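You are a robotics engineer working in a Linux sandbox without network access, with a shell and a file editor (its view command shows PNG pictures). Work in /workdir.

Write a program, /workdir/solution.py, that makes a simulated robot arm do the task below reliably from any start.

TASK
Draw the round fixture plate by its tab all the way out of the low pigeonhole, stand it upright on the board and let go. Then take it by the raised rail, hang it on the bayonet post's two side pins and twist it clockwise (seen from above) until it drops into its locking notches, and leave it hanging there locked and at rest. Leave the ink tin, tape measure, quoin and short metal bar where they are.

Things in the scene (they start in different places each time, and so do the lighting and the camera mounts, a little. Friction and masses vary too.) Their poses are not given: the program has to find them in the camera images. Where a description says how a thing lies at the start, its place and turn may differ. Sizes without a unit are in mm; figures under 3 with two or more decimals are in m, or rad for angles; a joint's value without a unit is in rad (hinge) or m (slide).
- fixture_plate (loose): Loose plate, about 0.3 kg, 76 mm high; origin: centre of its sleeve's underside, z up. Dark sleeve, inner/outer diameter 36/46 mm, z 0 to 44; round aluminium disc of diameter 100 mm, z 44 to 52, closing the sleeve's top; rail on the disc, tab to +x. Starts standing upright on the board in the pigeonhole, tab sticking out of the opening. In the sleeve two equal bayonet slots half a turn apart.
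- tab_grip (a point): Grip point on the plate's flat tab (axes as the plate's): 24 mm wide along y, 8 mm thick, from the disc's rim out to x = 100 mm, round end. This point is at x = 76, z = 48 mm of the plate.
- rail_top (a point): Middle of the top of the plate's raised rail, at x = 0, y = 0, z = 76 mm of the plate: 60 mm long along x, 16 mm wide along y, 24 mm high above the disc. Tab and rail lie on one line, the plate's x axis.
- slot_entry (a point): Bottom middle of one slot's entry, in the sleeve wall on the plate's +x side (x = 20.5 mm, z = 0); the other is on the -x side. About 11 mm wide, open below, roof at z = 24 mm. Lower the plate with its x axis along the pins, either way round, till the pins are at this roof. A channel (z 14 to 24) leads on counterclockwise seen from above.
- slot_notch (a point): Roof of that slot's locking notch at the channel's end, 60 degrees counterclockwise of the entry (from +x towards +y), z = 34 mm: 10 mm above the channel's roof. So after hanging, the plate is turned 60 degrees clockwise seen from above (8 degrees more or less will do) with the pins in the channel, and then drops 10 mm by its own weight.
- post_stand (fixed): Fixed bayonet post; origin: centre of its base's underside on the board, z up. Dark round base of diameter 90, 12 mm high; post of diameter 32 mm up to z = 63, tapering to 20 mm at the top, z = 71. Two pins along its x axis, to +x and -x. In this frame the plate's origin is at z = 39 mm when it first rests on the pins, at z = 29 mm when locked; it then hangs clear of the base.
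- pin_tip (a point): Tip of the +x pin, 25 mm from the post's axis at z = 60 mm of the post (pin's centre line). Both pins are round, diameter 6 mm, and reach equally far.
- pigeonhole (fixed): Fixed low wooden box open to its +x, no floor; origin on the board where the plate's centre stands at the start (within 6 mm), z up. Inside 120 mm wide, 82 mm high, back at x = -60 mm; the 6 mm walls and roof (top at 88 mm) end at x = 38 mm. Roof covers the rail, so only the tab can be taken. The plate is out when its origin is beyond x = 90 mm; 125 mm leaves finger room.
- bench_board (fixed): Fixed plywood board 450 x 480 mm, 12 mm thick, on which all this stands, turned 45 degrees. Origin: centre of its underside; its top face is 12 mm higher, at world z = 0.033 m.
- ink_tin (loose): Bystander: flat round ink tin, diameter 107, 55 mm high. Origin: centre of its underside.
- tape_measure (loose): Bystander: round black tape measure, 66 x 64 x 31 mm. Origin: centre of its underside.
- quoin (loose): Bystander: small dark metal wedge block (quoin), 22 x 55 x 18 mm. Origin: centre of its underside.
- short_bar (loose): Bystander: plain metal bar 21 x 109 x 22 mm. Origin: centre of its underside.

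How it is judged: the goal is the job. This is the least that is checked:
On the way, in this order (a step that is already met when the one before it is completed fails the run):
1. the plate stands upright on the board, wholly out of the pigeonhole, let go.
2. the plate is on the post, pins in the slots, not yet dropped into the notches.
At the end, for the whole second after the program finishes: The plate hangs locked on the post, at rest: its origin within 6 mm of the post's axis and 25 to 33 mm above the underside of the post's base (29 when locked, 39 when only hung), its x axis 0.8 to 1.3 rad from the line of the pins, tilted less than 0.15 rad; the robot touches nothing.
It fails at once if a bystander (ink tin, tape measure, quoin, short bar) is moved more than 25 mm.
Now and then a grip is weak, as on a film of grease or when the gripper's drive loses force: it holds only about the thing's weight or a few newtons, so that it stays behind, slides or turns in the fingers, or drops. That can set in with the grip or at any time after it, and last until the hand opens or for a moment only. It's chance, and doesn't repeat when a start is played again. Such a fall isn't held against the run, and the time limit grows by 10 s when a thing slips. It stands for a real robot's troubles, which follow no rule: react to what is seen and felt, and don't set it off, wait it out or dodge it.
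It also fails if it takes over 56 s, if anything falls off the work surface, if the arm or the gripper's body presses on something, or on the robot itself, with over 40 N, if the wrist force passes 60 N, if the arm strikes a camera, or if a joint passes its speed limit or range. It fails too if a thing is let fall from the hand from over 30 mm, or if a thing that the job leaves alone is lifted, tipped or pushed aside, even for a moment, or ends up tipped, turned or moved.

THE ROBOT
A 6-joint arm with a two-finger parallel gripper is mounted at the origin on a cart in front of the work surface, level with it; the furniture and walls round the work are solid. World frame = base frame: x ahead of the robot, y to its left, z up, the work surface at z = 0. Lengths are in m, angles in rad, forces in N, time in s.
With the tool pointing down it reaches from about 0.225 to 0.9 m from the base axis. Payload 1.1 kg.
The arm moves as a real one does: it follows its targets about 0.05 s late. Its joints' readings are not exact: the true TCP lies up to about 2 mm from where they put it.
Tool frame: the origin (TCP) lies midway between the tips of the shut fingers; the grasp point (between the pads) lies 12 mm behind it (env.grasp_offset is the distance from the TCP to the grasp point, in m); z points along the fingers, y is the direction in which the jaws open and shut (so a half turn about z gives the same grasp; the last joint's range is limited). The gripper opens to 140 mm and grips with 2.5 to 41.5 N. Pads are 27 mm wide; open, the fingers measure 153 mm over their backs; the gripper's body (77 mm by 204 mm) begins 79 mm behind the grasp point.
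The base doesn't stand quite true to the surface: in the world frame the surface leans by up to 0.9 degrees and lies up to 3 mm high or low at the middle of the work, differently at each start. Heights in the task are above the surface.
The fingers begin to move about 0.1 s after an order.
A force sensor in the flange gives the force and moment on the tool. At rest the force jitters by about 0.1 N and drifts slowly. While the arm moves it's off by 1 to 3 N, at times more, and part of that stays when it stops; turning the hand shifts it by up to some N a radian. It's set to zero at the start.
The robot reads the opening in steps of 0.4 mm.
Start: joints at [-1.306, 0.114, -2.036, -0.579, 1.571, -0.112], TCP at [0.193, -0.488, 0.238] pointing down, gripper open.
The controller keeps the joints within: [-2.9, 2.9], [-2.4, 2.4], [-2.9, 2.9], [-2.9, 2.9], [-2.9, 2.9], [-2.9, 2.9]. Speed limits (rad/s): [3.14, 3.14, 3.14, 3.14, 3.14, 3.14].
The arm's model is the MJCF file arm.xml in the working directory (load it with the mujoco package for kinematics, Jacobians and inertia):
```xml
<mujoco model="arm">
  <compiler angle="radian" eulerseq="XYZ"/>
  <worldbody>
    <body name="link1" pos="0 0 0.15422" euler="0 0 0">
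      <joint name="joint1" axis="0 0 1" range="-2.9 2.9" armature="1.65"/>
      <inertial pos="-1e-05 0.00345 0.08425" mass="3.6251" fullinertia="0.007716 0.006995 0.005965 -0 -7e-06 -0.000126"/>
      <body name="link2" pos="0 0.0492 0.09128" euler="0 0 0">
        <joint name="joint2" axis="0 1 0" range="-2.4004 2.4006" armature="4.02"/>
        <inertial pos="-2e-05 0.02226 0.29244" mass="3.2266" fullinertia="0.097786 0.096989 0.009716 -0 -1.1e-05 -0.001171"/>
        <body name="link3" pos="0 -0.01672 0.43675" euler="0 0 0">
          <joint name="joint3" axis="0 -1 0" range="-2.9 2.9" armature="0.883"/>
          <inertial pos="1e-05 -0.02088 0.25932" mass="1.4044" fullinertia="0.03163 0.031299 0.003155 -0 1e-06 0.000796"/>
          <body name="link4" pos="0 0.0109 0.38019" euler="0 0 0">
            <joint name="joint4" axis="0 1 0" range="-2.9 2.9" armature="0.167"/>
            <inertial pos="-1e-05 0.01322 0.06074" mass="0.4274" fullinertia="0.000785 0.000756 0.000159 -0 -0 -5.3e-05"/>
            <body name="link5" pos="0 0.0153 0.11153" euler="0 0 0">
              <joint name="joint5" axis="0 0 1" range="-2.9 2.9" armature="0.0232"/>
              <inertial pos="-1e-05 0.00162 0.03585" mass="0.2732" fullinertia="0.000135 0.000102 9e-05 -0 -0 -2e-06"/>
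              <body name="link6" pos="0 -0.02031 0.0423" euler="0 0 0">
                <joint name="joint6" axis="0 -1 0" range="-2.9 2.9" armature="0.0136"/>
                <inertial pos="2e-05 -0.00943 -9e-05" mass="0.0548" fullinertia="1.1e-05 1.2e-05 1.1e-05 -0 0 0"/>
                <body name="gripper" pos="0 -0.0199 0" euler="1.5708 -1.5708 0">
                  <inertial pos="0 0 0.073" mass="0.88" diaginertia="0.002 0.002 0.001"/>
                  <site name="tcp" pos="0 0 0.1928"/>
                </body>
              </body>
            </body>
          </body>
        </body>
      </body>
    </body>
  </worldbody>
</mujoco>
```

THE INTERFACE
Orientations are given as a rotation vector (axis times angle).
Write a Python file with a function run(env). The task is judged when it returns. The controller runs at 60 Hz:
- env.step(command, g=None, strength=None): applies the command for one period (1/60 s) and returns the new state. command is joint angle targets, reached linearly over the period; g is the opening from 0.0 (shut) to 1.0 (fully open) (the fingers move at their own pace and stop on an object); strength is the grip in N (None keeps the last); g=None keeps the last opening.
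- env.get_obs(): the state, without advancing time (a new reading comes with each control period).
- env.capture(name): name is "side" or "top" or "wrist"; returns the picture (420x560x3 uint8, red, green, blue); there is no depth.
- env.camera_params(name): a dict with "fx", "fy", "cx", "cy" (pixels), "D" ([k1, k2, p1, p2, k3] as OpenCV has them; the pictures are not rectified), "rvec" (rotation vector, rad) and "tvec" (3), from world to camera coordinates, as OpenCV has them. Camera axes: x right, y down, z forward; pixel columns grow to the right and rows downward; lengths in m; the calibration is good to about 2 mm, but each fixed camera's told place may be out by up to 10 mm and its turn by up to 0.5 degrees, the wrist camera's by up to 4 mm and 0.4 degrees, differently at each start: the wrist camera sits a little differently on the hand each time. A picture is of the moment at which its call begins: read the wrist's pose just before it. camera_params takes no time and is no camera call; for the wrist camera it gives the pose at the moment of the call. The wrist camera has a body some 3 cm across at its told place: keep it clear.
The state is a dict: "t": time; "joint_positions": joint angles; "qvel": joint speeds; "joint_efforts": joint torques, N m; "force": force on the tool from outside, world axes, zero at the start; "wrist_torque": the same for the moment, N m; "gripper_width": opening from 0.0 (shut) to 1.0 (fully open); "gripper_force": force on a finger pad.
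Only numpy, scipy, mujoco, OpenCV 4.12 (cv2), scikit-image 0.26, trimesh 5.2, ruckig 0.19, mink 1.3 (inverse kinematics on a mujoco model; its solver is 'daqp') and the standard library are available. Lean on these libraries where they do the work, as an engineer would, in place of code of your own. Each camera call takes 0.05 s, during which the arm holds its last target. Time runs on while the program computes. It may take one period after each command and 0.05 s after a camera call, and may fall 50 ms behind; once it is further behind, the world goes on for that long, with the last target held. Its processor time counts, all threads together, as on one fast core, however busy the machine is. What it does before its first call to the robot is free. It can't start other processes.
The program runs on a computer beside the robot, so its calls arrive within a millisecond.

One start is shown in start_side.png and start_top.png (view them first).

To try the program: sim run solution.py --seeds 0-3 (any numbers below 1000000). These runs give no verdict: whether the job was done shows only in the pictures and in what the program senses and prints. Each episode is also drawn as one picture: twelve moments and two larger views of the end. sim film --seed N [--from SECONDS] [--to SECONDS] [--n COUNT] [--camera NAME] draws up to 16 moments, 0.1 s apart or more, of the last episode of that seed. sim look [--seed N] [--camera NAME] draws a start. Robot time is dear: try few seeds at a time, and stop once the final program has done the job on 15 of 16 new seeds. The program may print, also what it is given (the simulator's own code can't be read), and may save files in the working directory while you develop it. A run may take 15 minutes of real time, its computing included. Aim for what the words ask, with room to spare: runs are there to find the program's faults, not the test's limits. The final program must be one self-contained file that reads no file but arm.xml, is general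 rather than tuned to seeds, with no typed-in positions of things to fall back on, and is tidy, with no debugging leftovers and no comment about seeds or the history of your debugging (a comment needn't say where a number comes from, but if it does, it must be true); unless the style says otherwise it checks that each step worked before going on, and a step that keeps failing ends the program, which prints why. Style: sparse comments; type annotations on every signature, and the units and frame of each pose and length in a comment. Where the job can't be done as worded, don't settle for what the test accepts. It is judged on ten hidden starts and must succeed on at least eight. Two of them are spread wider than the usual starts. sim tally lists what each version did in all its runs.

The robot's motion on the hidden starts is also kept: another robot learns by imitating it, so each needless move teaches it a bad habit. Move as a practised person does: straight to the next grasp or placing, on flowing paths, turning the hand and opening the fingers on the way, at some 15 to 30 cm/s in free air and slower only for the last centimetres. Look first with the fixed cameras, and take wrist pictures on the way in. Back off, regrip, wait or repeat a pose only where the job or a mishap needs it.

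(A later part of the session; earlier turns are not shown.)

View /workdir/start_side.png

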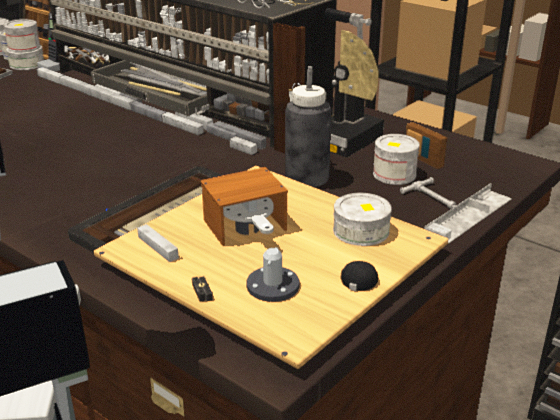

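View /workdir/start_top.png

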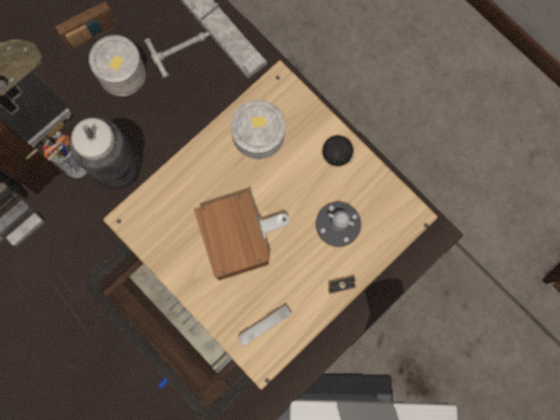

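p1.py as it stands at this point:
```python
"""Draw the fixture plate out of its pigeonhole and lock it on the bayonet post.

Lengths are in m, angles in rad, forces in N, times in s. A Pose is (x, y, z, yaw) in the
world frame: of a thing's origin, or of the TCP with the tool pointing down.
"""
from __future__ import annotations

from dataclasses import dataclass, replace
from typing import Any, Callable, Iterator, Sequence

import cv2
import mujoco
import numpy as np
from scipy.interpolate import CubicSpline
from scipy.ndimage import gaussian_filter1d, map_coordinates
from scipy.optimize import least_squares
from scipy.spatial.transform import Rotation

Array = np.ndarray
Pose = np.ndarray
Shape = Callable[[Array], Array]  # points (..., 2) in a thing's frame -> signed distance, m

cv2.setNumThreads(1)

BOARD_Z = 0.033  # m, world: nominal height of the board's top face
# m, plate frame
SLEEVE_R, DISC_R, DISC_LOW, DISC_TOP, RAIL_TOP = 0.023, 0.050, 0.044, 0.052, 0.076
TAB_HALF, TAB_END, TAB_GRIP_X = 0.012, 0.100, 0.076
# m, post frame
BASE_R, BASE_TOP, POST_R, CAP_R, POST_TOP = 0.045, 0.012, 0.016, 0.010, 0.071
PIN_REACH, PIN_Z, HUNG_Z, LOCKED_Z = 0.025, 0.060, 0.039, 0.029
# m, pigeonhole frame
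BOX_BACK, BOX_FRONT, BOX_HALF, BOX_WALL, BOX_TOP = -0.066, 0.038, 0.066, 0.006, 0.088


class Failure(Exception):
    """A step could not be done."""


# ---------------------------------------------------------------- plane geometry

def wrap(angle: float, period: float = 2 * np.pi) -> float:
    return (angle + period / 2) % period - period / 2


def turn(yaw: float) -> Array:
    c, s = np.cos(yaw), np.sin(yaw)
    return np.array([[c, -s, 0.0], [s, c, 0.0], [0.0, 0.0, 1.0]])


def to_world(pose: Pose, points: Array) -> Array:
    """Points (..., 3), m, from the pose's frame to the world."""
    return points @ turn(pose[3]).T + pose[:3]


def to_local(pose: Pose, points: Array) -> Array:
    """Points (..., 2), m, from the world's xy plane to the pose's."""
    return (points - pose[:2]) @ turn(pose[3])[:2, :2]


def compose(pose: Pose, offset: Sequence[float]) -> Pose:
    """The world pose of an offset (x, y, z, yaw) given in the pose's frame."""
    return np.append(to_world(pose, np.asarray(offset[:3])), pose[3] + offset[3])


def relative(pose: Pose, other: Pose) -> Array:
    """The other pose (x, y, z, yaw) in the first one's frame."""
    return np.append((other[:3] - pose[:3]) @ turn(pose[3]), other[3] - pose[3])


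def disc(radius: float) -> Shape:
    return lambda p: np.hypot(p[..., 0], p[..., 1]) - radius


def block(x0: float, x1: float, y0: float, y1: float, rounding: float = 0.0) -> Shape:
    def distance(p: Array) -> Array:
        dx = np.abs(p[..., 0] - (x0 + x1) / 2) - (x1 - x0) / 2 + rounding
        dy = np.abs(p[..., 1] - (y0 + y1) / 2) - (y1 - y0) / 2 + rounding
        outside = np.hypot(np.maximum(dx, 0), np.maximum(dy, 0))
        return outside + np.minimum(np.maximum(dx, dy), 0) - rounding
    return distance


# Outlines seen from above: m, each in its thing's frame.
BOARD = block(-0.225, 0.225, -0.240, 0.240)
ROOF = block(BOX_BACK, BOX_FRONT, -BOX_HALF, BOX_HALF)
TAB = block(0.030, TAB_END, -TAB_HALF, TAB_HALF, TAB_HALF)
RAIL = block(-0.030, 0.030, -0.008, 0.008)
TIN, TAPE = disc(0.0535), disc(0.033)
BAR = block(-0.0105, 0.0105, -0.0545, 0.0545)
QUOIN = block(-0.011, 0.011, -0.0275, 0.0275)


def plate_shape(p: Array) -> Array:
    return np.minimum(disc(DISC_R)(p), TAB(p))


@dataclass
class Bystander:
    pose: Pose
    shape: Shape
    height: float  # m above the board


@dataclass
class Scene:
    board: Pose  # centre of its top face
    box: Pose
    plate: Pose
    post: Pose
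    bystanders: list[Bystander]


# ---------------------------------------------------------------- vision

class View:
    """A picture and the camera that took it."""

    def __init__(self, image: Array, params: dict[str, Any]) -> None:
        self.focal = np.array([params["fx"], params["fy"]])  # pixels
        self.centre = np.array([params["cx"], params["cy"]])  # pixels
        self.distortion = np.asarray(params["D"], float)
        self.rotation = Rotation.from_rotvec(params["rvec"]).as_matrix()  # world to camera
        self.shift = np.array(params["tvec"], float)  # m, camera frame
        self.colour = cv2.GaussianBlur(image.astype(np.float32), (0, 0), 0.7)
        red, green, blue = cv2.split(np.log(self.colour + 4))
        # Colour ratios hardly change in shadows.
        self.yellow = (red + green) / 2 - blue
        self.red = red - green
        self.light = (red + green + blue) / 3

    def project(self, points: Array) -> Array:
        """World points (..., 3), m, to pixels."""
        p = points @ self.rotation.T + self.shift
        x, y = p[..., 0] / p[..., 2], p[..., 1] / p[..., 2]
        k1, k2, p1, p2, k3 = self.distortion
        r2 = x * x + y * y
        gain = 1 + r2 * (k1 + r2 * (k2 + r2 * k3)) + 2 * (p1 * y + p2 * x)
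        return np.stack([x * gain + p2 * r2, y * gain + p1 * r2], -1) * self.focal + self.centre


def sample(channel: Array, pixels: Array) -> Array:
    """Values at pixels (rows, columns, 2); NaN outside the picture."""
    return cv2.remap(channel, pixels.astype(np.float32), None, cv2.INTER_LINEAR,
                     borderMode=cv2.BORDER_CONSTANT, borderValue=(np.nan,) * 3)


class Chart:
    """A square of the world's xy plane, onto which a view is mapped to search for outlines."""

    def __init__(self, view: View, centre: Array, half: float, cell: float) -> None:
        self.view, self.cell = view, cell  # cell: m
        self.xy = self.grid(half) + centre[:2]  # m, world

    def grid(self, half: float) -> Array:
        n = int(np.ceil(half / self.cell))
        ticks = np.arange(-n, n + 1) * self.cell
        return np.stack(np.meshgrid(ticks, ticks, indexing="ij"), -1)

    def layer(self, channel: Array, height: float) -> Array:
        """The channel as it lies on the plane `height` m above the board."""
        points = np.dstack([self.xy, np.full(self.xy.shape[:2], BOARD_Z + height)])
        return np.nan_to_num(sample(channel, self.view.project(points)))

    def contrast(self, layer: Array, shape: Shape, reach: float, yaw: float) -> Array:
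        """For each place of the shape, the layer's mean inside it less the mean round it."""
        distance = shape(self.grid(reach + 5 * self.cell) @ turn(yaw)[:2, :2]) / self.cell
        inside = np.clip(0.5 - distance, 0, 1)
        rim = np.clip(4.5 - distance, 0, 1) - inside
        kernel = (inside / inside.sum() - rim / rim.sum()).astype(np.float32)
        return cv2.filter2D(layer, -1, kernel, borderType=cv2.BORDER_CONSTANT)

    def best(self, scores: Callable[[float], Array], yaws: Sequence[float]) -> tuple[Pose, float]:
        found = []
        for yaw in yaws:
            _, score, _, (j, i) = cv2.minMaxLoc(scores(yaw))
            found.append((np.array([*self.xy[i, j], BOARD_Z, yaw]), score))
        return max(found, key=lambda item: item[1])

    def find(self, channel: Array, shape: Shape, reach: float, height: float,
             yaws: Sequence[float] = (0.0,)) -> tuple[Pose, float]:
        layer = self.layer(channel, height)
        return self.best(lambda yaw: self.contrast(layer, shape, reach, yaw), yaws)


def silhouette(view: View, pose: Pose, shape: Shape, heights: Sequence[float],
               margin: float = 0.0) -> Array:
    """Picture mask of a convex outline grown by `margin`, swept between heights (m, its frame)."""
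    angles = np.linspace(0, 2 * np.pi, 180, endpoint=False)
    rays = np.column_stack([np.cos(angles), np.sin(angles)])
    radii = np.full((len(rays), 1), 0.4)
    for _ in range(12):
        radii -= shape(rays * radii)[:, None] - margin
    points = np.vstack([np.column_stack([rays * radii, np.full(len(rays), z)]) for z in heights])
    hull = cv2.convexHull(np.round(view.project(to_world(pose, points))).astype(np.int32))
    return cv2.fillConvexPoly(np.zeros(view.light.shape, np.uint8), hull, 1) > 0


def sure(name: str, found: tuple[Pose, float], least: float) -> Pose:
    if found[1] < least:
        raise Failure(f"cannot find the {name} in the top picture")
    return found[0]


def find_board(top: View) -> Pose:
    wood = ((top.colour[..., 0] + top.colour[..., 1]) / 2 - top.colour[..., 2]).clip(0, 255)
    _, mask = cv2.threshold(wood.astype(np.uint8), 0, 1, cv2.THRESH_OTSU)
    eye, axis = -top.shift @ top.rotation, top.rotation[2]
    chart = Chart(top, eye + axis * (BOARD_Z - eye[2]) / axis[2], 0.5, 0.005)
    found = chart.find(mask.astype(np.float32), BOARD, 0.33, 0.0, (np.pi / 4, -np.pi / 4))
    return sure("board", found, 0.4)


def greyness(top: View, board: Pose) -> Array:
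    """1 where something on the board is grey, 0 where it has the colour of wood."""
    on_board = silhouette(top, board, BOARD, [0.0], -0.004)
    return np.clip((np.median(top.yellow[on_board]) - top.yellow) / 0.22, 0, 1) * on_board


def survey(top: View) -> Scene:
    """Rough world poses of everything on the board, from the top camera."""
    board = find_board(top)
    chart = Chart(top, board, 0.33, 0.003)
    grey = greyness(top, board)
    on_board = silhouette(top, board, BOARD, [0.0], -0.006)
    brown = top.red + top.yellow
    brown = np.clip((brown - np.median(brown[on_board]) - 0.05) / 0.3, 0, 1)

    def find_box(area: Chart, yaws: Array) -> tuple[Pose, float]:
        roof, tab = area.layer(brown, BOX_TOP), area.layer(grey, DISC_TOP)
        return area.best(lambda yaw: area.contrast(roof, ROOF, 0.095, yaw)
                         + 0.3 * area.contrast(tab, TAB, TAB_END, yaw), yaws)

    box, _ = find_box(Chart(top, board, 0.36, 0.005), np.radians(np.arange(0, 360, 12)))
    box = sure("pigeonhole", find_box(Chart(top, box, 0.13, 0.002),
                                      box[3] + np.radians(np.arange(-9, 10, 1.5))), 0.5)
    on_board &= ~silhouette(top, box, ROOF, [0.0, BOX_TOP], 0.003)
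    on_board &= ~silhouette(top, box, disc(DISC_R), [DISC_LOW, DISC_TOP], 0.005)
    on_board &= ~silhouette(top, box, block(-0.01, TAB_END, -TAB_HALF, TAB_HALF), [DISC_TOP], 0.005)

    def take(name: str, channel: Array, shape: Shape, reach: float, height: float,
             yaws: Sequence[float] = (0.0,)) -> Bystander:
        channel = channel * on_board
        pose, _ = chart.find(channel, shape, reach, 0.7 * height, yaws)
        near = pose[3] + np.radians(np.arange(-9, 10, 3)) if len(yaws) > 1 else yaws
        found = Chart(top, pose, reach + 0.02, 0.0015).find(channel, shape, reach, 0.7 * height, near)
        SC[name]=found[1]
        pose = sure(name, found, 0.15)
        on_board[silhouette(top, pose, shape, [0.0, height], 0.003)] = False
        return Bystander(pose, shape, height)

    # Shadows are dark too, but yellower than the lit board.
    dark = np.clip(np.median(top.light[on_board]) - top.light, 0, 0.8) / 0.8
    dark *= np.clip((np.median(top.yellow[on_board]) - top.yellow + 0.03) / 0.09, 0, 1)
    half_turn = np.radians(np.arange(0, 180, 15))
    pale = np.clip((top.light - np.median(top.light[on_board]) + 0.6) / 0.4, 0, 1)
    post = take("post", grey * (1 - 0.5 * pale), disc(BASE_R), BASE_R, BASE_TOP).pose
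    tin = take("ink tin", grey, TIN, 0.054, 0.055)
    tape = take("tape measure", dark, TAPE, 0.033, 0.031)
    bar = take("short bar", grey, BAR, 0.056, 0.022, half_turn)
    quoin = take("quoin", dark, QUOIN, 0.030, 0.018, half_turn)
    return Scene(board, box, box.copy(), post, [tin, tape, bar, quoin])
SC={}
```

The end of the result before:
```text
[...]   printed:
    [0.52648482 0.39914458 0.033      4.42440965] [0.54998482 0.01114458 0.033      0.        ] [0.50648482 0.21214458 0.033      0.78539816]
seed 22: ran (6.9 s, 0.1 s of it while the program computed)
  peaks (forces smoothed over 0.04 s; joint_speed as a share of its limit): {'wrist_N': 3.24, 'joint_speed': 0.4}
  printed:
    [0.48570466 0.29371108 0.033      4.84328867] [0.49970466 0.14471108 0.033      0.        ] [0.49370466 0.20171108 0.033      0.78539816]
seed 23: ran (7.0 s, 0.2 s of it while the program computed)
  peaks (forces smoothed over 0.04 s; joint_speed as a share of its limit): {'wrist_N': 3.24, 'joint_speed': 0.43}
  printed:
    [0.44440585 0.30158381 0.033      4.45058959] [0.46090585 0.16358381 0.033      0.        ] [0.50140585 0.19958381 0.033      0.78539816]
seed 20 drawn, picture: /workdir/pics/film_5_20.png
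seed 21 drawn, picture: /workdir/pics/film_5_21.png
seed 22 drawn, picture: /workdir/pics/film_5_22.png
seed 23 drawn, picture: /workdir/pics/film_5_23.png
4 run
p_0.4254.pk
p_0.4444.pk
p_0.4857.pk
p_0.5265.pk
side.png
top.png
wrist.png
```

```bash
cd /workdir; python3 -c "
import cv2,numpy as np,pickle,glob
rows=[]
for f in sorted(glob.glob('d/p_*.pk')):
    rec=pickle.load(open(f,'rb'))[0]
    rows.append(np.hstack([rec[i][1][...,::-1] for i in (3,4,6,7)]))
cv2.imwrite('m.png',np.vstack(rows))"
```

View /workdir/m.png

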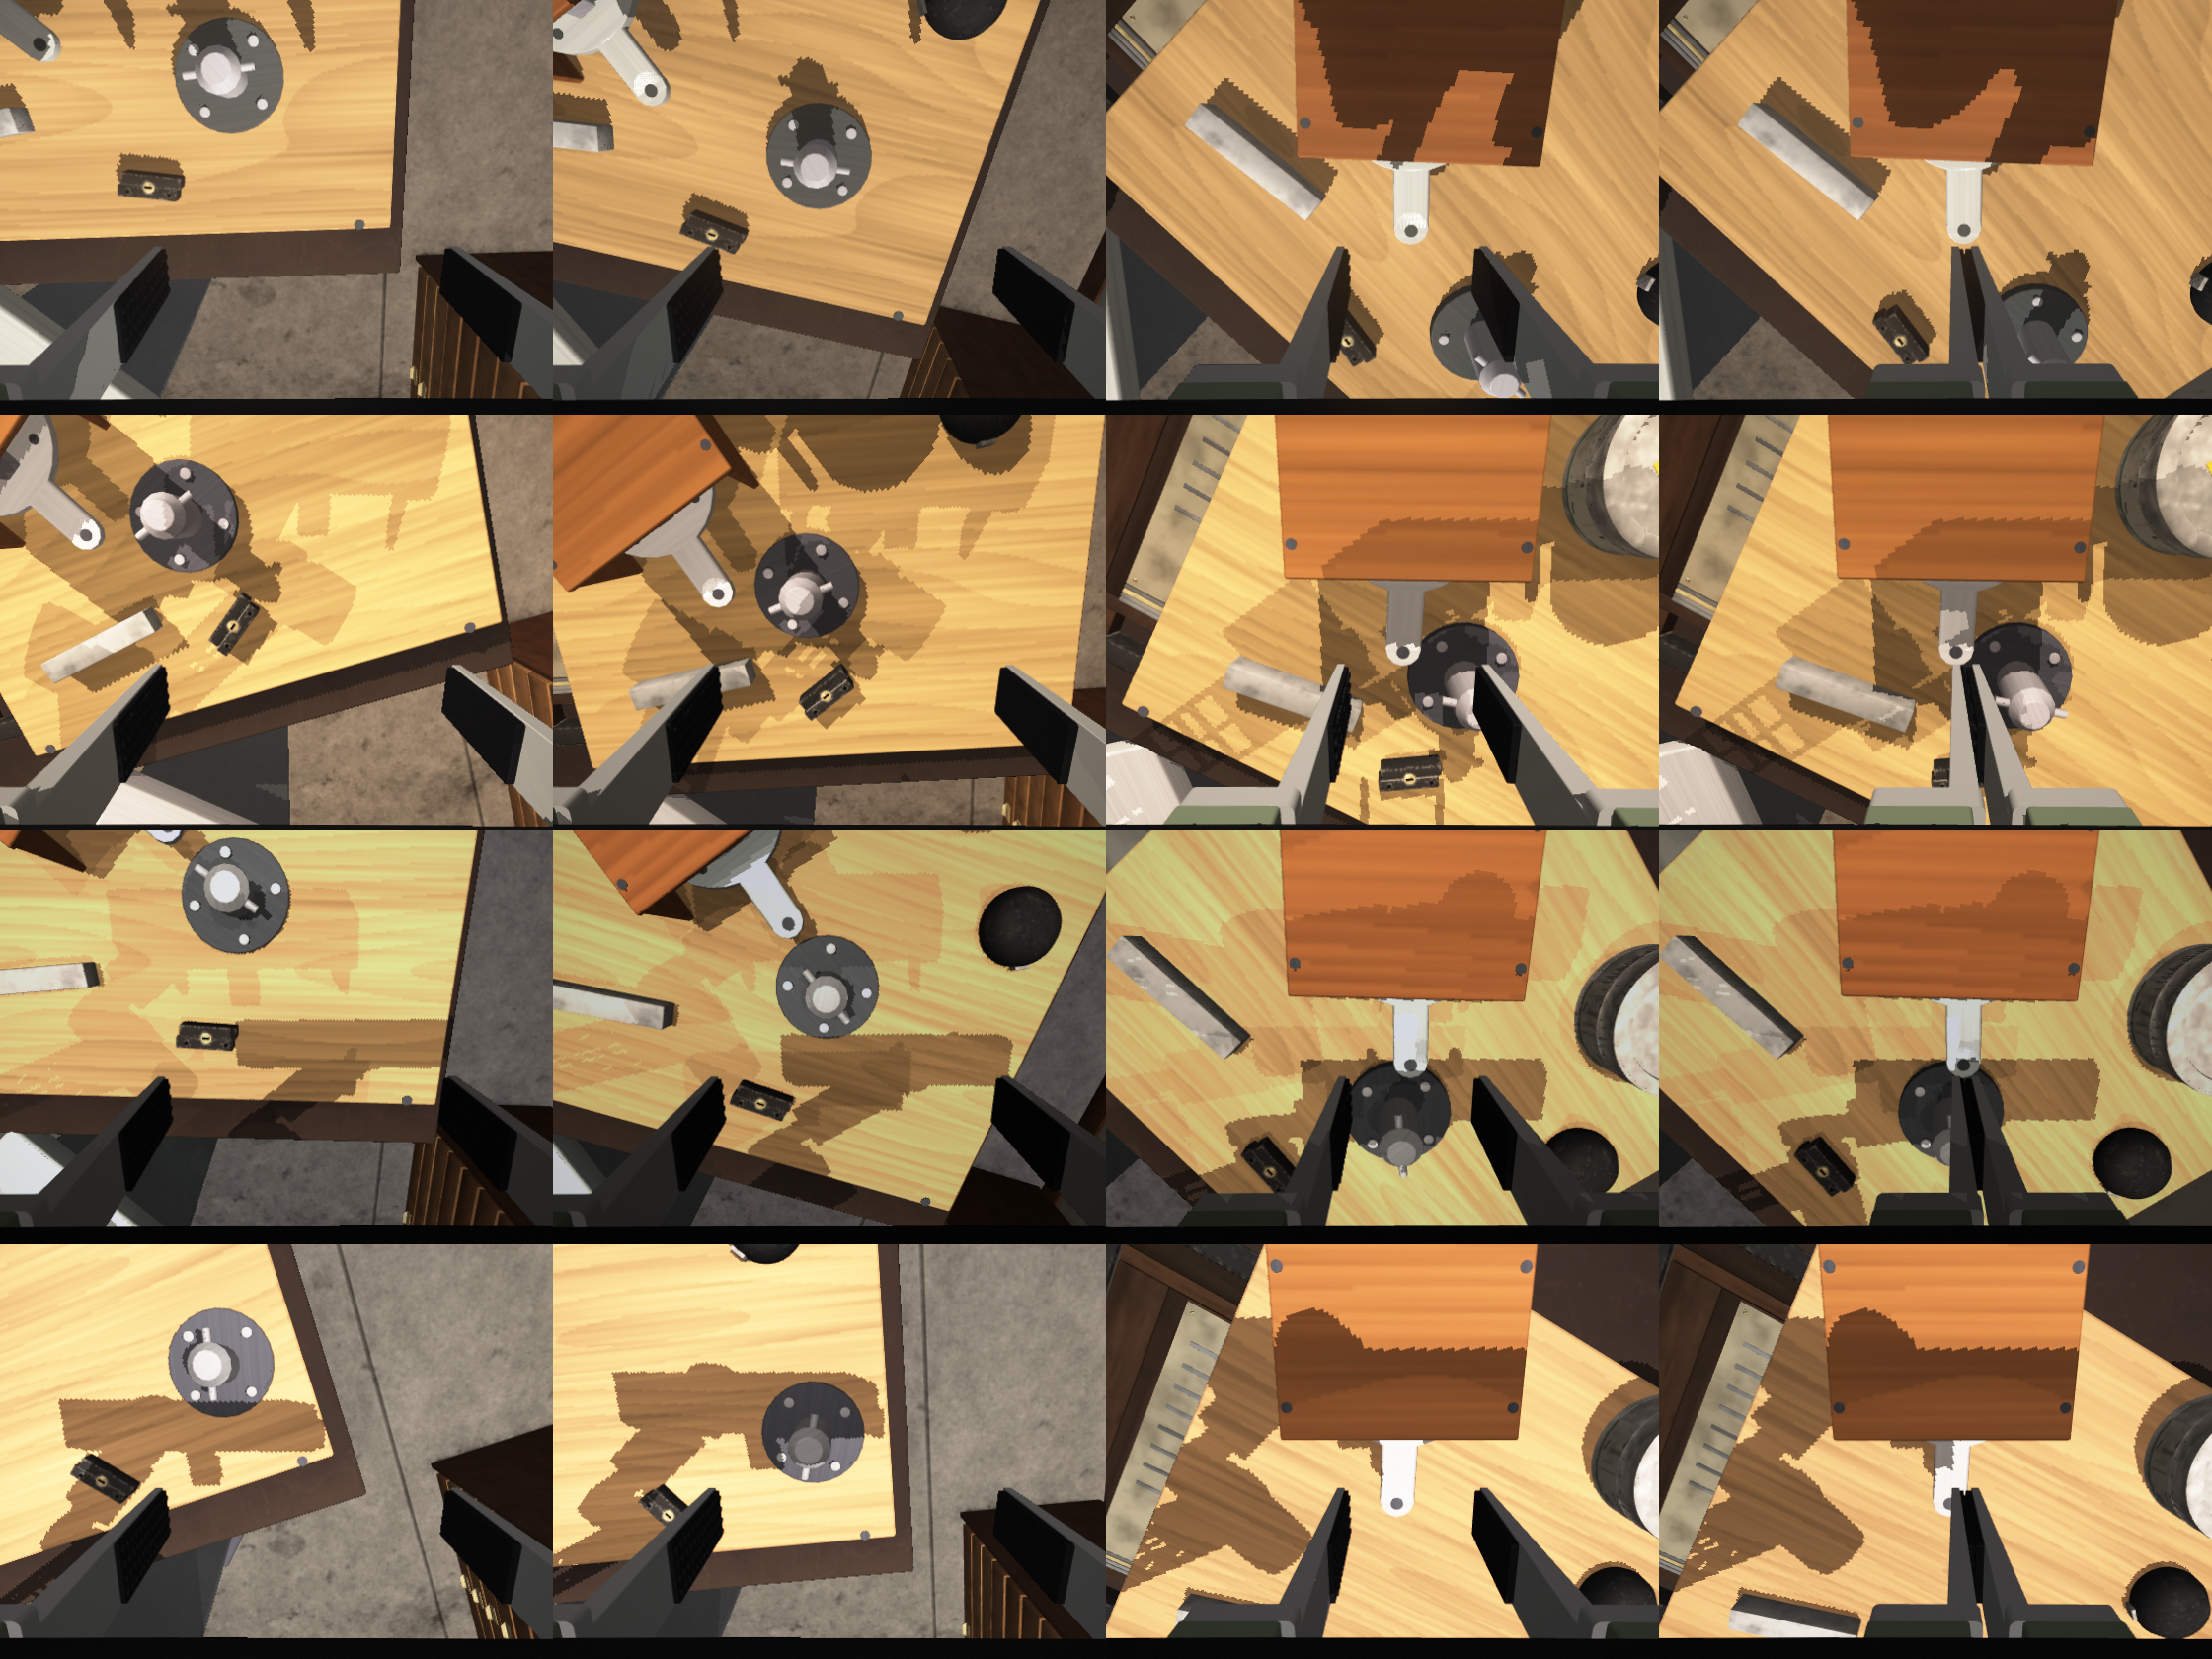

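```bash
cd /workdir; cat > t2.py <<'E'
from p1 import *
import pickle,glob
np.set_printoptions(precision=2,suppress=True)
rows=[]
for f in sorted(glob.glob('d/p_*.pk')):
    rec,log,box,post=pickle.load(open(f,'rb'))
    for i in (1,3,4,6):
        n,im,P,o,(p,r)=rec[i]; v=View(im,P); c=-v.shift@v.rotation
        print(i,(c-p)@r*1e3,Rotation.from_matrix(r.T@v.rotation.T).as_euler('xyz',degrees=True),v.focal,v.centre,o['gripper_width'])
    n,im,P,o,(p,r)=rec[1]; v=View(im,P); K=4
    big=cv2.resize((255*(im[...,::-1]/255.)**.6).astype(np.uint8),None,fx=K,fy=K,interpolation=cv2.INTER_CUBIC)
    for s in (-1,1):
        pts=np.array([[x,s*.07,z] for x,z in[(.0135,0),(-.0135,0),(-.0135,-.04),(.0135,-.04)]])
        cv2.polylines(big,[np.round((v.project(pts@r.T+p)+.5)*K-.5).astype(np.int32)],True,(0,0,255))
    rows.append(np.vstack([big[240*K:385*K,80*K:200*K],big[240*K:385*K,430*K:550*K]]))
cv2.imwrite('m.png',np.hstack(rows))
for o,t,p in log[::12]: print('%.2f'%o['t'],(t[:3]-p)*1e3,o['force'],o['wrist_torque'],'%.3f %.1f'%(o['gripper_width'],o['gripper_force']))
E
python3 t2.py
```

View /workdir/m.png

```text
1 [  78.53  -13.49 -172.47] [-15.54  -0.01  89.98] [365.6 365.6] [282.31 214.97] 0.9990117444858209
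3 [  78.52  -13.47 -172.47] [-15.54  -0.01  89.98] [365.6 365.6] [282.31 214.97] 0.9990117444858209
4 [  78.54  -13.48 -172.47] [-15.54  -0.01  89.98] [365.6 365.6] [282.31 214.97] 0.9990117444858209
6 [  78.53  -13.47 -172.46] [-15.54  -0.01  89.98] [365.6 365.6] [282.31 214.97] 0.4487539386995131
1 [  78.53  -13.48 -172.45] [-15.54  -0.01  89.98] [365.6 365.6] [282.31 214.97] 0.9990117444858209
3 [  78.54  -13.47 -172.48] [-15.53  -0.01  89.98] [365.6 365.6] [282.31 214.97] 0.9990117444858209
4 [  78.53  -13.47 -172.48] [-15.53  -0.01  89.98] [365.6 365.6] [282.31 214.97] 0.9990117444858209
6 [  78.53  -13.47 -172.47] [-15.53  -0.01  89.98] [365.6 365.6] [282.31 214.97] 0.4487539386995131
1 [  78.54  -13.46 -172.49] [-15.53  -0.01  89.98] [365.6 365.6] [282.31 214.97] 0.9990117444858209
3 [  78.54  -13.48 -172.47] [-15.53  -0.01  89.98] [365.6 365.6] [282.31 214.97] 0.9990117444858209
4 [  78.53  -13.46 -172.46] [-15.54  -0.01  89.98] [365.6 365.6] [282.31 214.97] 0.9990117444858209
6 [  78.52  -13.46 -172.46] [-15.53  -0.01  89.99] [365.6 365.6] [282.31 214.97] 0.4487539386995131
1 [  78.52  -13.51 -172.45] [-15.54  -0.01  89.98] [365.6 365.6] [282.31 214.97] 0.9990117444858209
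3 [  78.52  -13.47 -172.46] [-15.54  -0.01  89.98] [365.6 365.6] [282.31 214.97] 0.9990117444858209
4 [  78.54  -13.47 -172.46] [-15.54  -0.01  89.98] [365.6 365.6] [282.31 214.97] 0.9990117444858209
6 [  78.53  -13.46 -172.44] [-15.54  -0.01  89.98] [365.6 365.6] [282.31 214.97] 0.4487539386995131
0.42 [-0.01  0.01 -0.02] [-0.05 -0.05  0.06] [ 0. -0. -0.] 0.999 0.0
0.62 [ 1.31  2.18 -0.93] [-0.33 -0.13 -0.74] [-0.04  0.03 -0.01] 0.999 0.0
0.82 [ 3.68  4.72 -0.71] [ 0.29  0.06 -0.22] [-0.02  0.04 -0.03] 0.999 0.0
1.02 [ 6.22  7.9  -1.04] [ 0.71 -0.32  0.74] [-0.02  0.02 -0.02] 0.999 0.0
1.23 [ 8.9  11.21 -1.6 ] [-1.34  0.78 -0.04] [-0.03  0.02 -0.01] 0.999 0.0
1.43 [10.93 13.59 -2.12] [ 0.35  1.94 -1.34] [-0.03  0.    0.01] 0.999 0.0
1.62 [11.91 14.56 -2.7 ] [ 0.78  1.07 -0.21] [-0.01  0.   -0.01] 0.999 0.0
1.82 [12.41 13.39 -2.32] [-0.1   1.56 -0.77] [ 0.   -0.04  0.  ] 0.999 0.0
2.02 [11.16 11.38 -1.81] [-0.96  0.76  0.03] [ 0.03 -0.01 -0.01] 0.999 0.0
2.23 [ 8.88  8.3  -1.2 ] [-1.88  0.23  1.65] [ 0.03 -0.06  0.01] 0.999 0.0
2.48 [ 6.31  6.09 -1.31] [-1.23  1.23  0.92] [ 0.02 -0.05 -0.01] 0.999 0.0
2.67 [ 2.39  2.36 -0.49] [-2.05  0.85  0.46] [ 0.04 -0.05 -0.02] 0.999 0.0
2.88 [ 0.42  0.36 -0.1 ] [-2.04  0.27 -0.49] [ 0.04 -0.06 -0.  ] 0.999 0.0
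3.12 [-0.16  2.   -0.36] [-2.33 -0.82 -0.14] [-0.01 -0.04  0.  ] 0.994 0.0
3.33 [-2.01 11.94 -0.98] [-2.13 -2.05 -0.45] [-0.06 -0.09 -0.01] 0.729 0.0
3.52 [-3.04 20.57 -2.51] [-4.17 -0.39 -2.01] [-0.04 -0.07 -0.02] 0.467 0.0
3.73 [-1.98 22.15 -2.44] [-2.24  0.36  1.11] [ 0.03 -0.03 -0.02] 0.451 0.0
3.92 [-0.67 15.5  -1.35] [-5.14  1.45  0.16] [ 0.11 -0.06 -0.05] 0.449 0.0
4.12 [ 0.52  4.52 -0.12] [-2.05 -1.38 -0.03] [ 0.13 -0.01 -0.  ] 0.449 0.0
4.38 [ 0.64 -0.65  0.2 ] [-2.41 -0.6   0.45] [ 0.03 -0.04 -0.03] 0.449 0.0
4.58 [0.3  0.02 0.25] [-2.36 -0.68  0.6 ] [ 0.02 -0.04 -0.03] 0.449 0.0
4.83 [0.05 0.09 0.1 ] [-2.77 -0.29 -0.03] [ 0.03 -0.06 -0.05] 0.443 0.0
5.03 [-0.02  0.08  0.02] [-2.38 -0.17  0.14] [ 0.02 -0.06 -0.06] 0.179 0.0
5.22 [-0.02  0.07  0.02] [-2.66 -0.37  0.08] [ 0.02 -0.05 -0.05] 0.005 0.0
5.42 [-0.04  0.06  0.  ] [-2.53 -0.1   0.16] [ 0.03 -0.06 -0.05] 0.003 0.0
5.62 [-0.02  0.08  0.04] [-2.37 -0.34 -0.05] [ 0.02 -0.05 -0.05] 0.003 0.0
```

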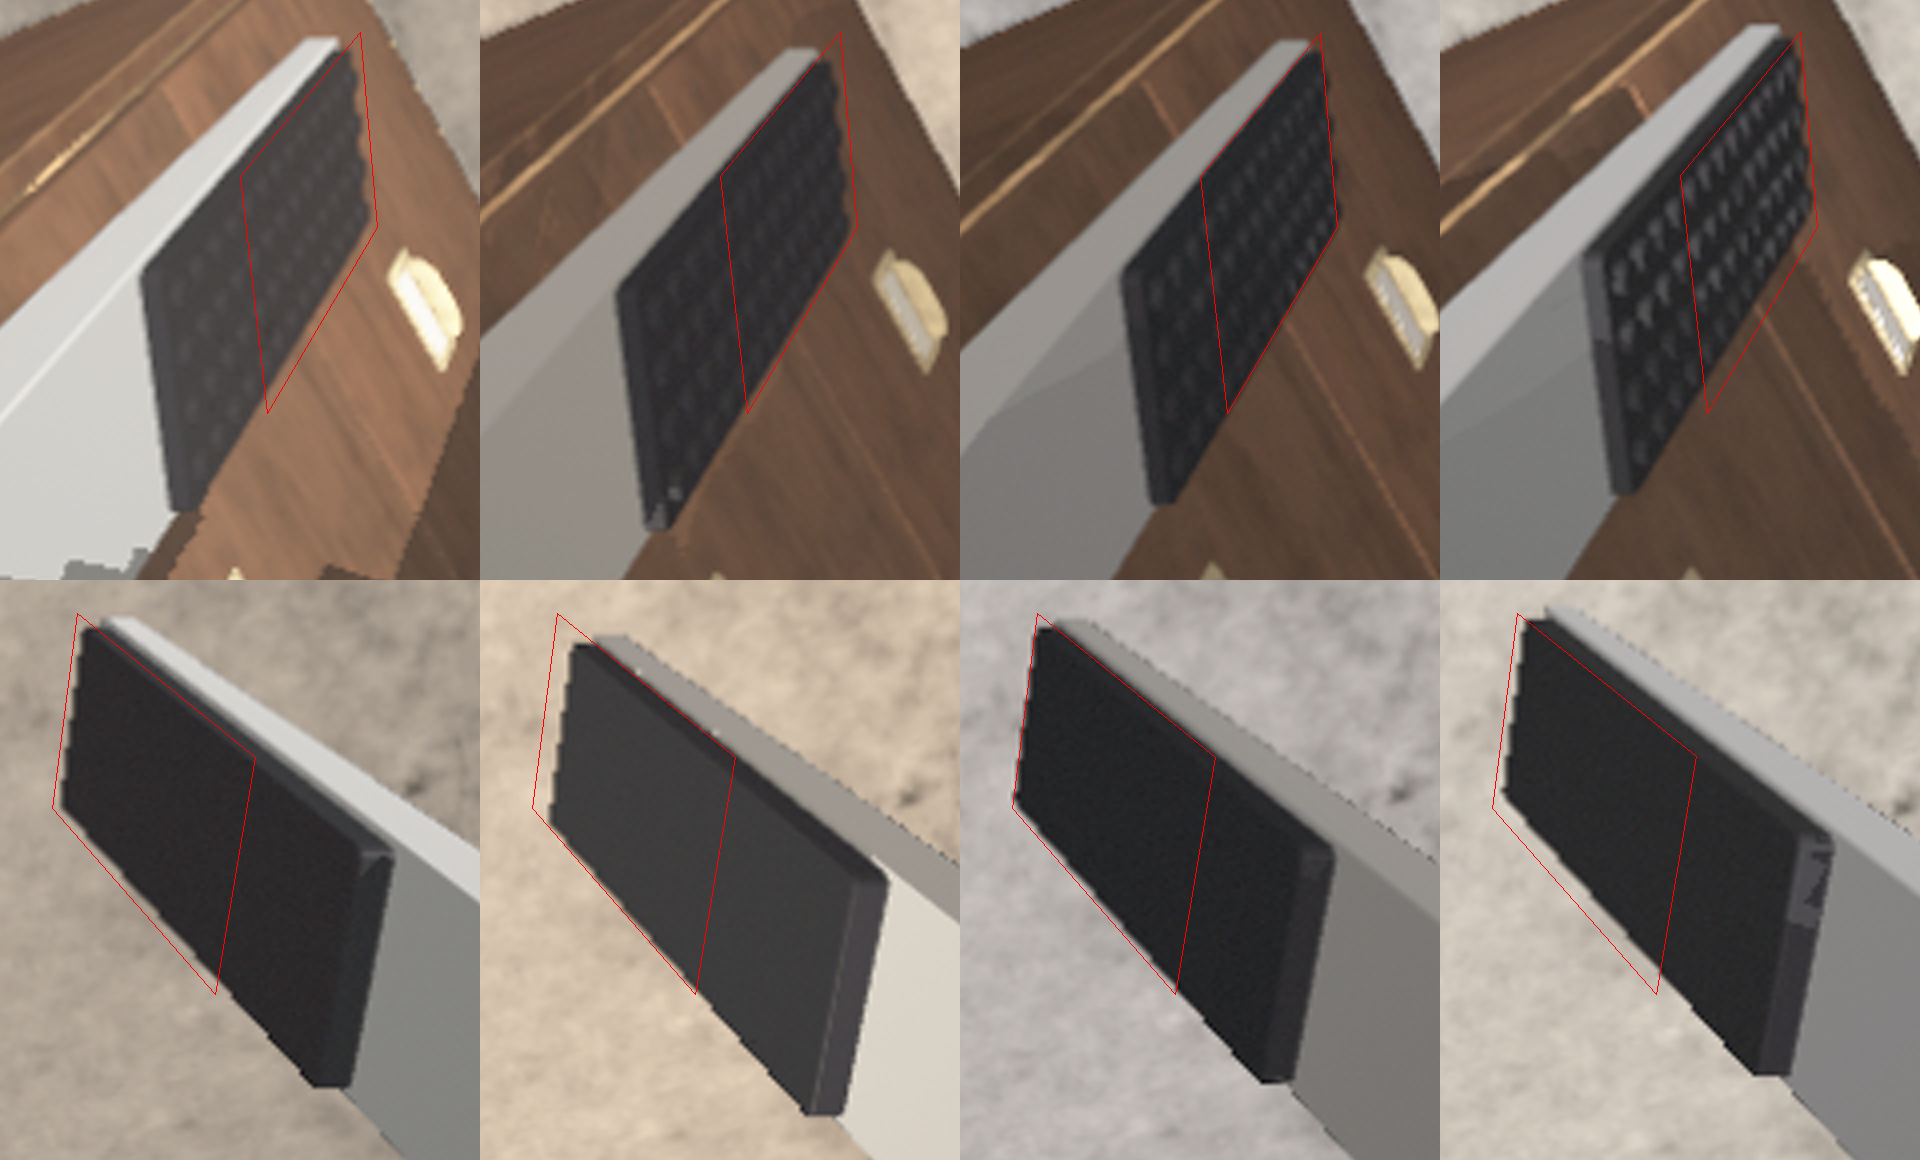

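```bash
cd /workdir; python3 - <<'E'
s=open('p1.py').read()
s=s.replace('''        self.light = (red + green + blue) / 3
''','''        self.light = (red + green + blue) / 3
        self.hidden = np.zeros(self.light.shape, bool)  # pixels covered by the hand

    @property
    def eye(self) -> Array:
        """The camera's place: m, world."""
        return -self.shift @ self.rotation

    def moved(self, error: Array) -> View:
        """The view with its camera corrected by a shift (m) and a rotation vector, camera frame."""
        view, rotation = copy(self), cv2.Rodrigues(error[3:6])[0]
        view.rotation, view.shift = rotation @ self.rotation, rotation @ self.shift + error[:3]
        return view

    def cover(self, points: Array) -> Array:
        """Picture mask of the convex hull of world points (n, 3), m."""
        hull = cv2.convexHull(np.round(self.project(points)).clip(-9999, 9999).astype(np.int32))
        return cv2.fillConvexPoly(np.zeros(self.light.shape, np.uint8), hull, 1) > 0
''')
s=s.replace('''    hull = cv2.convexHull(np.round(view.project(to_world(pose, points))).astype(np.int32))
    return cv2.fillConvexPoly(np.zeros(view.light.shape, np.uint8), hull, 1) > 0
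''','''    return view.cover(to_world(pose, points))
''')
s=s.replace('-top.shift @ top.rotation, top','top.eye, top').replace('from dataclasses import dataclass, replace','from copy import copy\nfrom dataclasses import dataclass')
open('p1.py','w').write(s)
E
cat > p2.py <<'E'


# An Edge is an array (n, 2, 3): n points and their outward directions, m, in a thing's frame.
Edge = np.ndarray


def arc(x: float, z: float, radius: float, start: float, stop: float, count: int) -> Edge:
    angles = np.linspace(start, stop, count)
    outward = np.column_stack([np.cos(angles), np.sin(angles), np.zeros(count)])
    return np.stack([outward * radius + (x, 0, z), outward], 1)


def line(start: Sequence[float], stop: Sequence[float], outward: Sequence[float],
         count: int) -> Edge:
    return np.stack([np.linspace(start, stop, count), np.tile(outward, (count, 1))], 1)


def trace(view: View, channel: Array, pixels: Array, normals: Array, reach: int,
          hidden: Array) -> tuple[Array, Array]:
    """Where the channel falls along each normal, within `reach` pixels, and where that is sure."""
    steps = np.arange(-reach - 4, reach + 4.1, 0.5)
    rays = pixels[:, None] + steps[:, None] * normals[:, None]
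    values = sample(np.where(hidden, np.float32(np.nan), channel), rays)
    fall = np.nan_to_num(values[:, 4:-12] - values[:, 12:-4])
    fall = gaussian_filter1d(fall, 1.5, axis=1)
    rough = fall.argmax(1) + 8
    # The colour gradient places an edge without the bias of a colour ratio.
    slope = np.linalg.norm(np.gradient(np.nan_to_num(sample(view.colour, rays)), axis=1), axis=2)
    near = rough[:, None] + np.arange(-5, 6)
    slope = np.take_along_axis(slope, near, 1)
    weight = np.maximum(slope - 0.6 * slope.max(1, keepdims=True), 1e-9)
    offset = (weight * steps[near]).sum(1) / weight.sum(1)
    valid = (fall.max(1) > 0.08) & np.isfinite(values[:, len(steps) // 2])
    return pixels + offset[:, None] * normals, valid


def fit(view: View, channel: Array, edges: Sequence[Edge],
        project: Callable[[Array, Array], Array], guess: Array, spread: Sequence[float],
        reaches: Sequence[int], hidden: Array) -> tuple[Array, float]:
    """Fit the parameters of project(parameters, points) to the picture's edges.

    `spread` is how far each may be off the guess. Also returns the share of edge that fits.
    """
    points, outward = np.concatenate(edges).swapaxes(0, 1)
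    along = np.concatenate([np.gradient(edge[:, 0], axis=0) for edge in edges])
    scaled, share = np.zeros(len(guess)), 0.0
    for reach in reaches:
        now = guess + scaled * spread
        pixels = project(now, points)
        normals = (project(now, points + 0.1 * along) - pixels)[:, ::-1] * (1, -1)
        side = np.sign(((project(now, points + 0.001 * outward) - pixels) * normals).sum(1))
        normals *= (side / np.linalg.norm(normals, axis=1))[:, None]
        found, valid = trace(view, channel, pixels, normals, reach, hidden)
        if valid.sum() < 15:
            return guess, 0.0

        def residuals(x: Array) -> Array:
            misses = ((project(guess + x * spread, points) - found) * normals).sum(1)
            return np.append(misses[valid], 0.7 * x)

        result = least_squares(residuals, scaled, loss="cauchy", f_scale=reach / 4, max_nfev=8)
        scaled = result.x
        in_sight = sample(hidden.astype(np.float32), pixels[None]) == 0
        share = (np.abs(result.fun[:-len(guess)]) < 1.2).sum() / in_sight.sum()
    return guess + scaled * spread, share


def calibrate(view: View, tcp: Array, axes: Array, opening: float) -> Array:
    """The wrist camera's mounting error (see View.moved), from where it sees the black pads.

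    tcp (m) and axes are the tool frame's in the world; opening is in m.
    """
    half, length, thickness, tip = PAD  # m, tool frame
    edges = []
    for side in (-1, 1):
        face, back = side * (opening / 2+PADG[0]), side * (opening / 2 + thickness)
        edges += [line((-0.010, face, tip), (0.010, face, tip), (0, 0, 1), 15),
                  line((-0.010, back, -length), (0.010, back, -length), (0, 0, -1), 15),
                  line((half, back, -0.005), (half, back, 0.005 - length), (1, 0, 0), 20),
                  line((-half, face, -0.005), (-half, face, 0.005 - length), (-1, 0, 0), 20)]
    error, share = fit(view, -view.light, edges,
                       lambda e, p: view.moved(e).project(p @ axes.T + tcp), np.zeros(6),
                       [0.002] * 3 + [0.003] * 3, (12, 5, 2), np.zeros_like(view.hidden))
    SC['cal']=share
    return error if share > 0.5 else np.zeros(6)
PAD=[.0135,.06,.003,0]; PADG=[0]

def as_seen(view: View, pose: Pose, edge: Edge, depth: float) -> Edge:
    """A top edge, lowered by `depth` (m) wherever the camera sees the wall below it."""
    eye = (view.eye - pose[:3]) @ turn(pose[3])
    seen = edge.copy()
    seen[:, 0, 2] -= depth * (((eye - edge[:, 0]) * edge[:, 1]).sum(1) > 0)
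    return seen


def fit_pose(view: View, channel: Array, edges: Sequence[Edge], guess: Pose, z_spread: float,
             hidden: Array) -> tuple[Pose, float]:
    return fit(view, channel, edges, lambda pose, p: view.project(to_world(pose, p)), guess,
               (0.01, 0.01, z_spread, 0.1), (10, 4, 2), hidden)


def wrist_greyness(view: View, near: Pose) -> Array:
    around = Chart(view, near, 0.1, 0.005).layer(view.yellow, 0.0)
    wood = np.percentile(around[around != 0], 55) if around.any() else 0.0
    return np.clip((wood - view.yellow) / 0.22, 0, 1).astype(np.float32) * ~view.hidden


def pin_yaw(view: View, post: Pose) -> float:
    """World yaw of the pins, from the bright pins and the four bolt heads diagonal to them."""
    yaws = np.radians(np.arange(0, 180, 0.5))

    def light(points: Array, offset: float) -> Array:
        spun = (points[:, 0] + 1j * points[:, 1]) * np.exp(1j * (yaws[:, None] + offset))
        world = np.dstack([spun.real, spun.imag, np.broadcast_to(points[:, 2], spun.shape)])
        return sample(view.light, view.project(world + post[:3]))

    pin = np.linspace((0.018, 0, PIN_Z + 0.001), (0.024, 0, PIN_Z + 0.001), 6)  # m, post frame
    head, around = (arc(BOLT[0], BOLT[1], r, 0, 5.5, 8)[:, 0] for r in (0.0025, 0.006))
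    score = np.zeros(len(yaws))
    for offset in (0, np.pi):
        middle = np.mean([light(pin + (0, y, 0), offset) for y in (-0.0015, 0, 0.0015)], 0)
        flanks = np.maximum(*(light(pin + (0, y, 0), offset) for y in (-0.0048, 0.0048)))
        score += np.nan_to_num(middle - flanks).clip(-0.1, 0.4).mean(1)
    for offset in np.pi / 4 + np.arange(4) * np.pi / 2:
        score += np.nan_to_num(light(head, offset) - light(around, offset)).clip(-0.1, 0.4).mean(1)
    score=gaussian_filter1d(score, 3, mode="wrap"); k=score.argmax(); SC['pin']=score[k],score[(k+180)%360]
    return float(yaws[score.argmax()])
BOLT=[.035,.014]

def see_post(view: View, guess: Pose) -> Pose | None:
    rough, _ = Chart(view, guess, 0.085, 0.002).find(wrist_greyness(view, guess), disc(BASE_R),
                                                    BASE_R, BASE_TOP)
    rim = as_seen(view, rough, arc(0, BASE_TOP, BASE_R, 0, 6.2, 80), BASE_TOP)
    post, share = fit_pose(view, -view.yellow, [rim], rough, 0.003, view.hidden)
    SC['post']=share
    return np.append(post[:3], pin_yaw(view, post)) if share > 0.55 else None


def see_box(view: View, guess: Pose) -> Pose | None:
    edges = [line((BOX_FRONT, -0.06, BOX_TOP), (BOX_FRONT, 0.06, BOX_TOP), (1, 0, 0), 40)]
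    for side in (-1, 1):
        edge = line((-0.06, side * BOX_HALF, BOX_TOP), (0.034, side * BOX_HALF, BOX_TOP),
                    (0, side, 0), 30)
        edges.append(as_seen(view, guess, edge, BOX_TOP))
    box, share = fit(view, view.red + view.yellow, edges,
                     lambda pose, p: view.project(to_world(pose, p)), guess,
                     (0.01, 0.01, 0.003, 0.1), (22, 8, 3, 2), view.hidden)
    SC['box']=share
    return box if share > 0.5 else None


def see_plate(view: View, box: Pose, guess: Pose, shift: float, swing: float,
              z_spread: float = 0.0005) -> Pose | None:
    """The upright plate, if it is within `shift` (m) and `swing` (rad) of the guess."""
    hidden = view.hidden | silhouette(view, box, ROOF, [BOX_TOP], 0.001)
    chart = Chart(view, guess, TAB_END + shift, 0.003)
    layer = chart.layer(wrist_greyness(view, guess) * ~hidden, guess[2] - BOARD_Z + DISC_TOP)
    near = np.linalg.norm(chart.xy - guess[:2], axis=-1) <= shift
    turns = np.linspace(-swing, swing, 2 * int(swing / 0.07) + 1)
    rough, _ = chart.best(lambda yaw: chart.contrast(layer, plate_shape, TAB_END, yaw) * near,
                          guess[3] + turns)
    rough[2] = guess[2]
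    edges = [arc(0, DISC_TOP, DISC_R, 0.32, 2 * np.pi - 0.32, 70),
             arc(TAB_END - TAB_HALF, DISC_TOP, TAB_HALF, -1.5, 1.5, 16)]
    edges += [line((0.053, side * TAB_HALF, DISC_TOP), (0.087, side * TAB_HALF, DISC_TOP),
                   (0, side, 0), 16) for side in (-1, 1)]
    edges = [as_seen(view, rough, edge, DISC_TOP - DISC_LOW) for edge in edges]
    plate, share = fit_pose(view, -view.yellow, edges, rough, z_spread, hidden)
    SC['plate']=share
    return plate if share > 0.5 else None


def hand_mask(view: View, tcp: Array, axes: Array, opening: float) -> Array:
    """Pixels of a wrist picture that the hand covers; arguments as for calibrate."""
    def solid(slabs: Sequence[tuple[float, float, float, float]]) -> Array:
        """slabs: half width in x, two ends in y, and z; m, tool frame."""
        corners = [(x, y, z) for half, *ends, z in slabs for x in (-half, half) for y in ends]
        return view.cover(np.array(corners) @ axes.T + tcp)

    mask = solid([(0.018, -0.11, 0.11, -0.090), (0.040, -0.11, 0.11, -0.120)])
    for side in (-1, 1):
        face = side * (opening / 2 - 0.001)
        mask |= solid([(0.0155, face, face + side * 0.009, 0.001),
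                       (0.0165, face, face + side * 0.016, -0.092)])
    return mask
E
cat > t3.py <<'E'
exec(open('p1.py').read()+open('p2.py').read())
import pickle,glob,time
np.set_printoptions(precision=2,suppress=True,linewidth=150)
D=[pickle.load(open(f,'rb')) for f in sorted(glob.glob('d/p_*.pk'))]
_tr=trace; last={}
def trace(view,ch,pixels,normals,reach,hidden):
    f,v=_tr(view,ch,pixels,normals,reach,hidden); last.update(p=pixels,f=f,v=v,n=normals); return f,v
for rec,*_ in D:
    n,im,P,o,(p,r)=rec[1]; e=calibrate(View(im,P),p,r,.14)
    res=np.where(last['v'],((last['f']-last['p'])*last['n']).sum(1),np.nan)
    print(e*1e3,SC['cal'],np.array([np.nanmedian(a) for a in np.split(res,np.cumsum([15,15,20,20]*2)[:-1])]))
E
python3 t3.py
```

```text
[ -8.69  -3.58   5.08 -16.25  52.05   2.04] 0.5357142857142857 [ 2.97  0.03 -1.7  -2.84 -0.3  -0.13 -0.94 -1.83]
[0. 0. 0. 0. 0. 0.] 0.4857142857142857 [  nan -0.03 -0.82 -3.28 -0.44 -0.23 -1.5  -1.9 ]
[0. 0. 0. 0. 0. 0.] 0.5 [-4.05 -0.18 -0.3  -3.78 -4.18 -0.19 -0.42 -2.71]
[0. 0. 0. 0. 0. 0.] 0.5 [-3.75 -0.13 -0.3  -3.57 -4.24 -0.14 -0.41 -2.74]
/workdir/t3.py:11: RuntimeWarning: All-NaN slice encountered
  print(e*1e3,SC['cal'],np.array([np.nanmedian(a) for a in np.split(res,np.cumsum([15,15,20,20]*2)[:-1])]))
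```

```bash
cd /workdir; cat > t4.py <<'E'
exec(open('p1.py').read()+open('p2.py').read())
import pickle,glob,time
np.set_printoptions(precision=2,suppress=True,linewidth=150)
D=[pickle.load(open(f,'rb'))[0][1] for f in sorted(glob.glob('d/p_*.pk'))]
D.append((0,cv2.imread('d/wrist.png')[...,::-1],*D[0][2:]))
def E(g):
    half,length,th,tip,fc,h2=g*1e-3; e=[]
    for side in (-1,1):
        face, back = side * (.07+fc), side * (.07 + th)
        e += [line((-0.010, face, tip), (0.010, face, tip), (0, 0, 1), 15),
                  line((-0.010, back, -length), (0.010, back, -length), (0, 0, -1), 15),
                  line((half, back, -0.005), (half+h2, back, -.055), (1, 0, 0), 20),
                  line((-half, face, -0.005), (-half-h2, face, -.055), (-1, 0, 0), 20)]
    return e
V=[View(d[1],d[2]) for d in D]; p,r=D[0][4]
x=np.r_[13,55,2.5,0,.5,0,np.zeros(6*len(V))]; sp=np.array([.0015]*3+[.003]*3)
pr=lambda x,i,P:V[i].moved(x[6+6*i:12+6*i]*sp).project(P@r.T+p)
for reach in (14,5,2):
    e=E(x[:6]); P,O=np.concatenate(e).swapaxes(0,1); A=np.concatenate([np.gradient(k[:,0],axis=0) for k in e]); T=[]
    for i,v in enumerate(V):
        px=pr(x,i,P); n=(pr(x,i,P+.1*A)-px)[:,::-1]*(1,-1); n*=(np.sign(((pr(x,i,P+.001*O)-px)*n).sum(1))/np.linalg.norm(n,axis=1))[:,None]
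        T.append((n,*trace(v,-v.light,px,n,reach,v.hidden)))
    def res(x):
        P=np.concatenate(E(x[:6]))[:,0]
        return np.concatenate([((pr(x,i,P)-f)*n).sum(1)*ok for i,(n,f,ok) in enumerate(T)]+[1.5*x[6:]])
    R=least_squares(res,x,loss='soft_l1',f_scale=reach/4); x=R.x; print(x[:6],np.median(abs(R.fun)))
for i in range(len(V)): print(x[6+6*i:12+6*i]*sp*1e3,np.array([np.median(a) for a in np.split(R.fun[140*i:140*i+140],np.cumsum([15,15,20,20]*2)[:-1])]))
E
python3 t4.py
```

```text
[13.3  57.72  1.92  0.18  0.57 -0.32] 0.27284027792879045
[13.57 59.58  1.05 -0.35  0.75  0.02] 0.1488078214509074
[13.5  59.75  1.07 -0.6   0.73  0.07] 0.12227537982338565
[-0.23 -0.86 -0.35 -0.34 -0.34 -3.3 ] [ 0.09 -0.08  0.2   0.15  0.06  0.04 -0.5  -0.33]
[-0.14  0.79 -0.9  -2.17  1.61  2.49] [ 0.06 -0.02  0.08  0.12  0.14  0.03  0.1   0.11]
[-0.01  0.    2.76  0.46  0.97 -2.91] [ 0.05 -0.12  0.04 -0.04 -0.03  0.09 -0.11  0.01]
[-0.47 -2.04 -0.2   0.31  2.32  0.13] [-0.07 -0.06 -0.09 -0.06  0.09  0.06 -0.05 -0.01]
[ 0.91  1.33  0.75 -0.44 -1.44 -3.68] [-0.03 -0.01  0.05  0.04 -0.03 -0.02  0.07  0.14]
```

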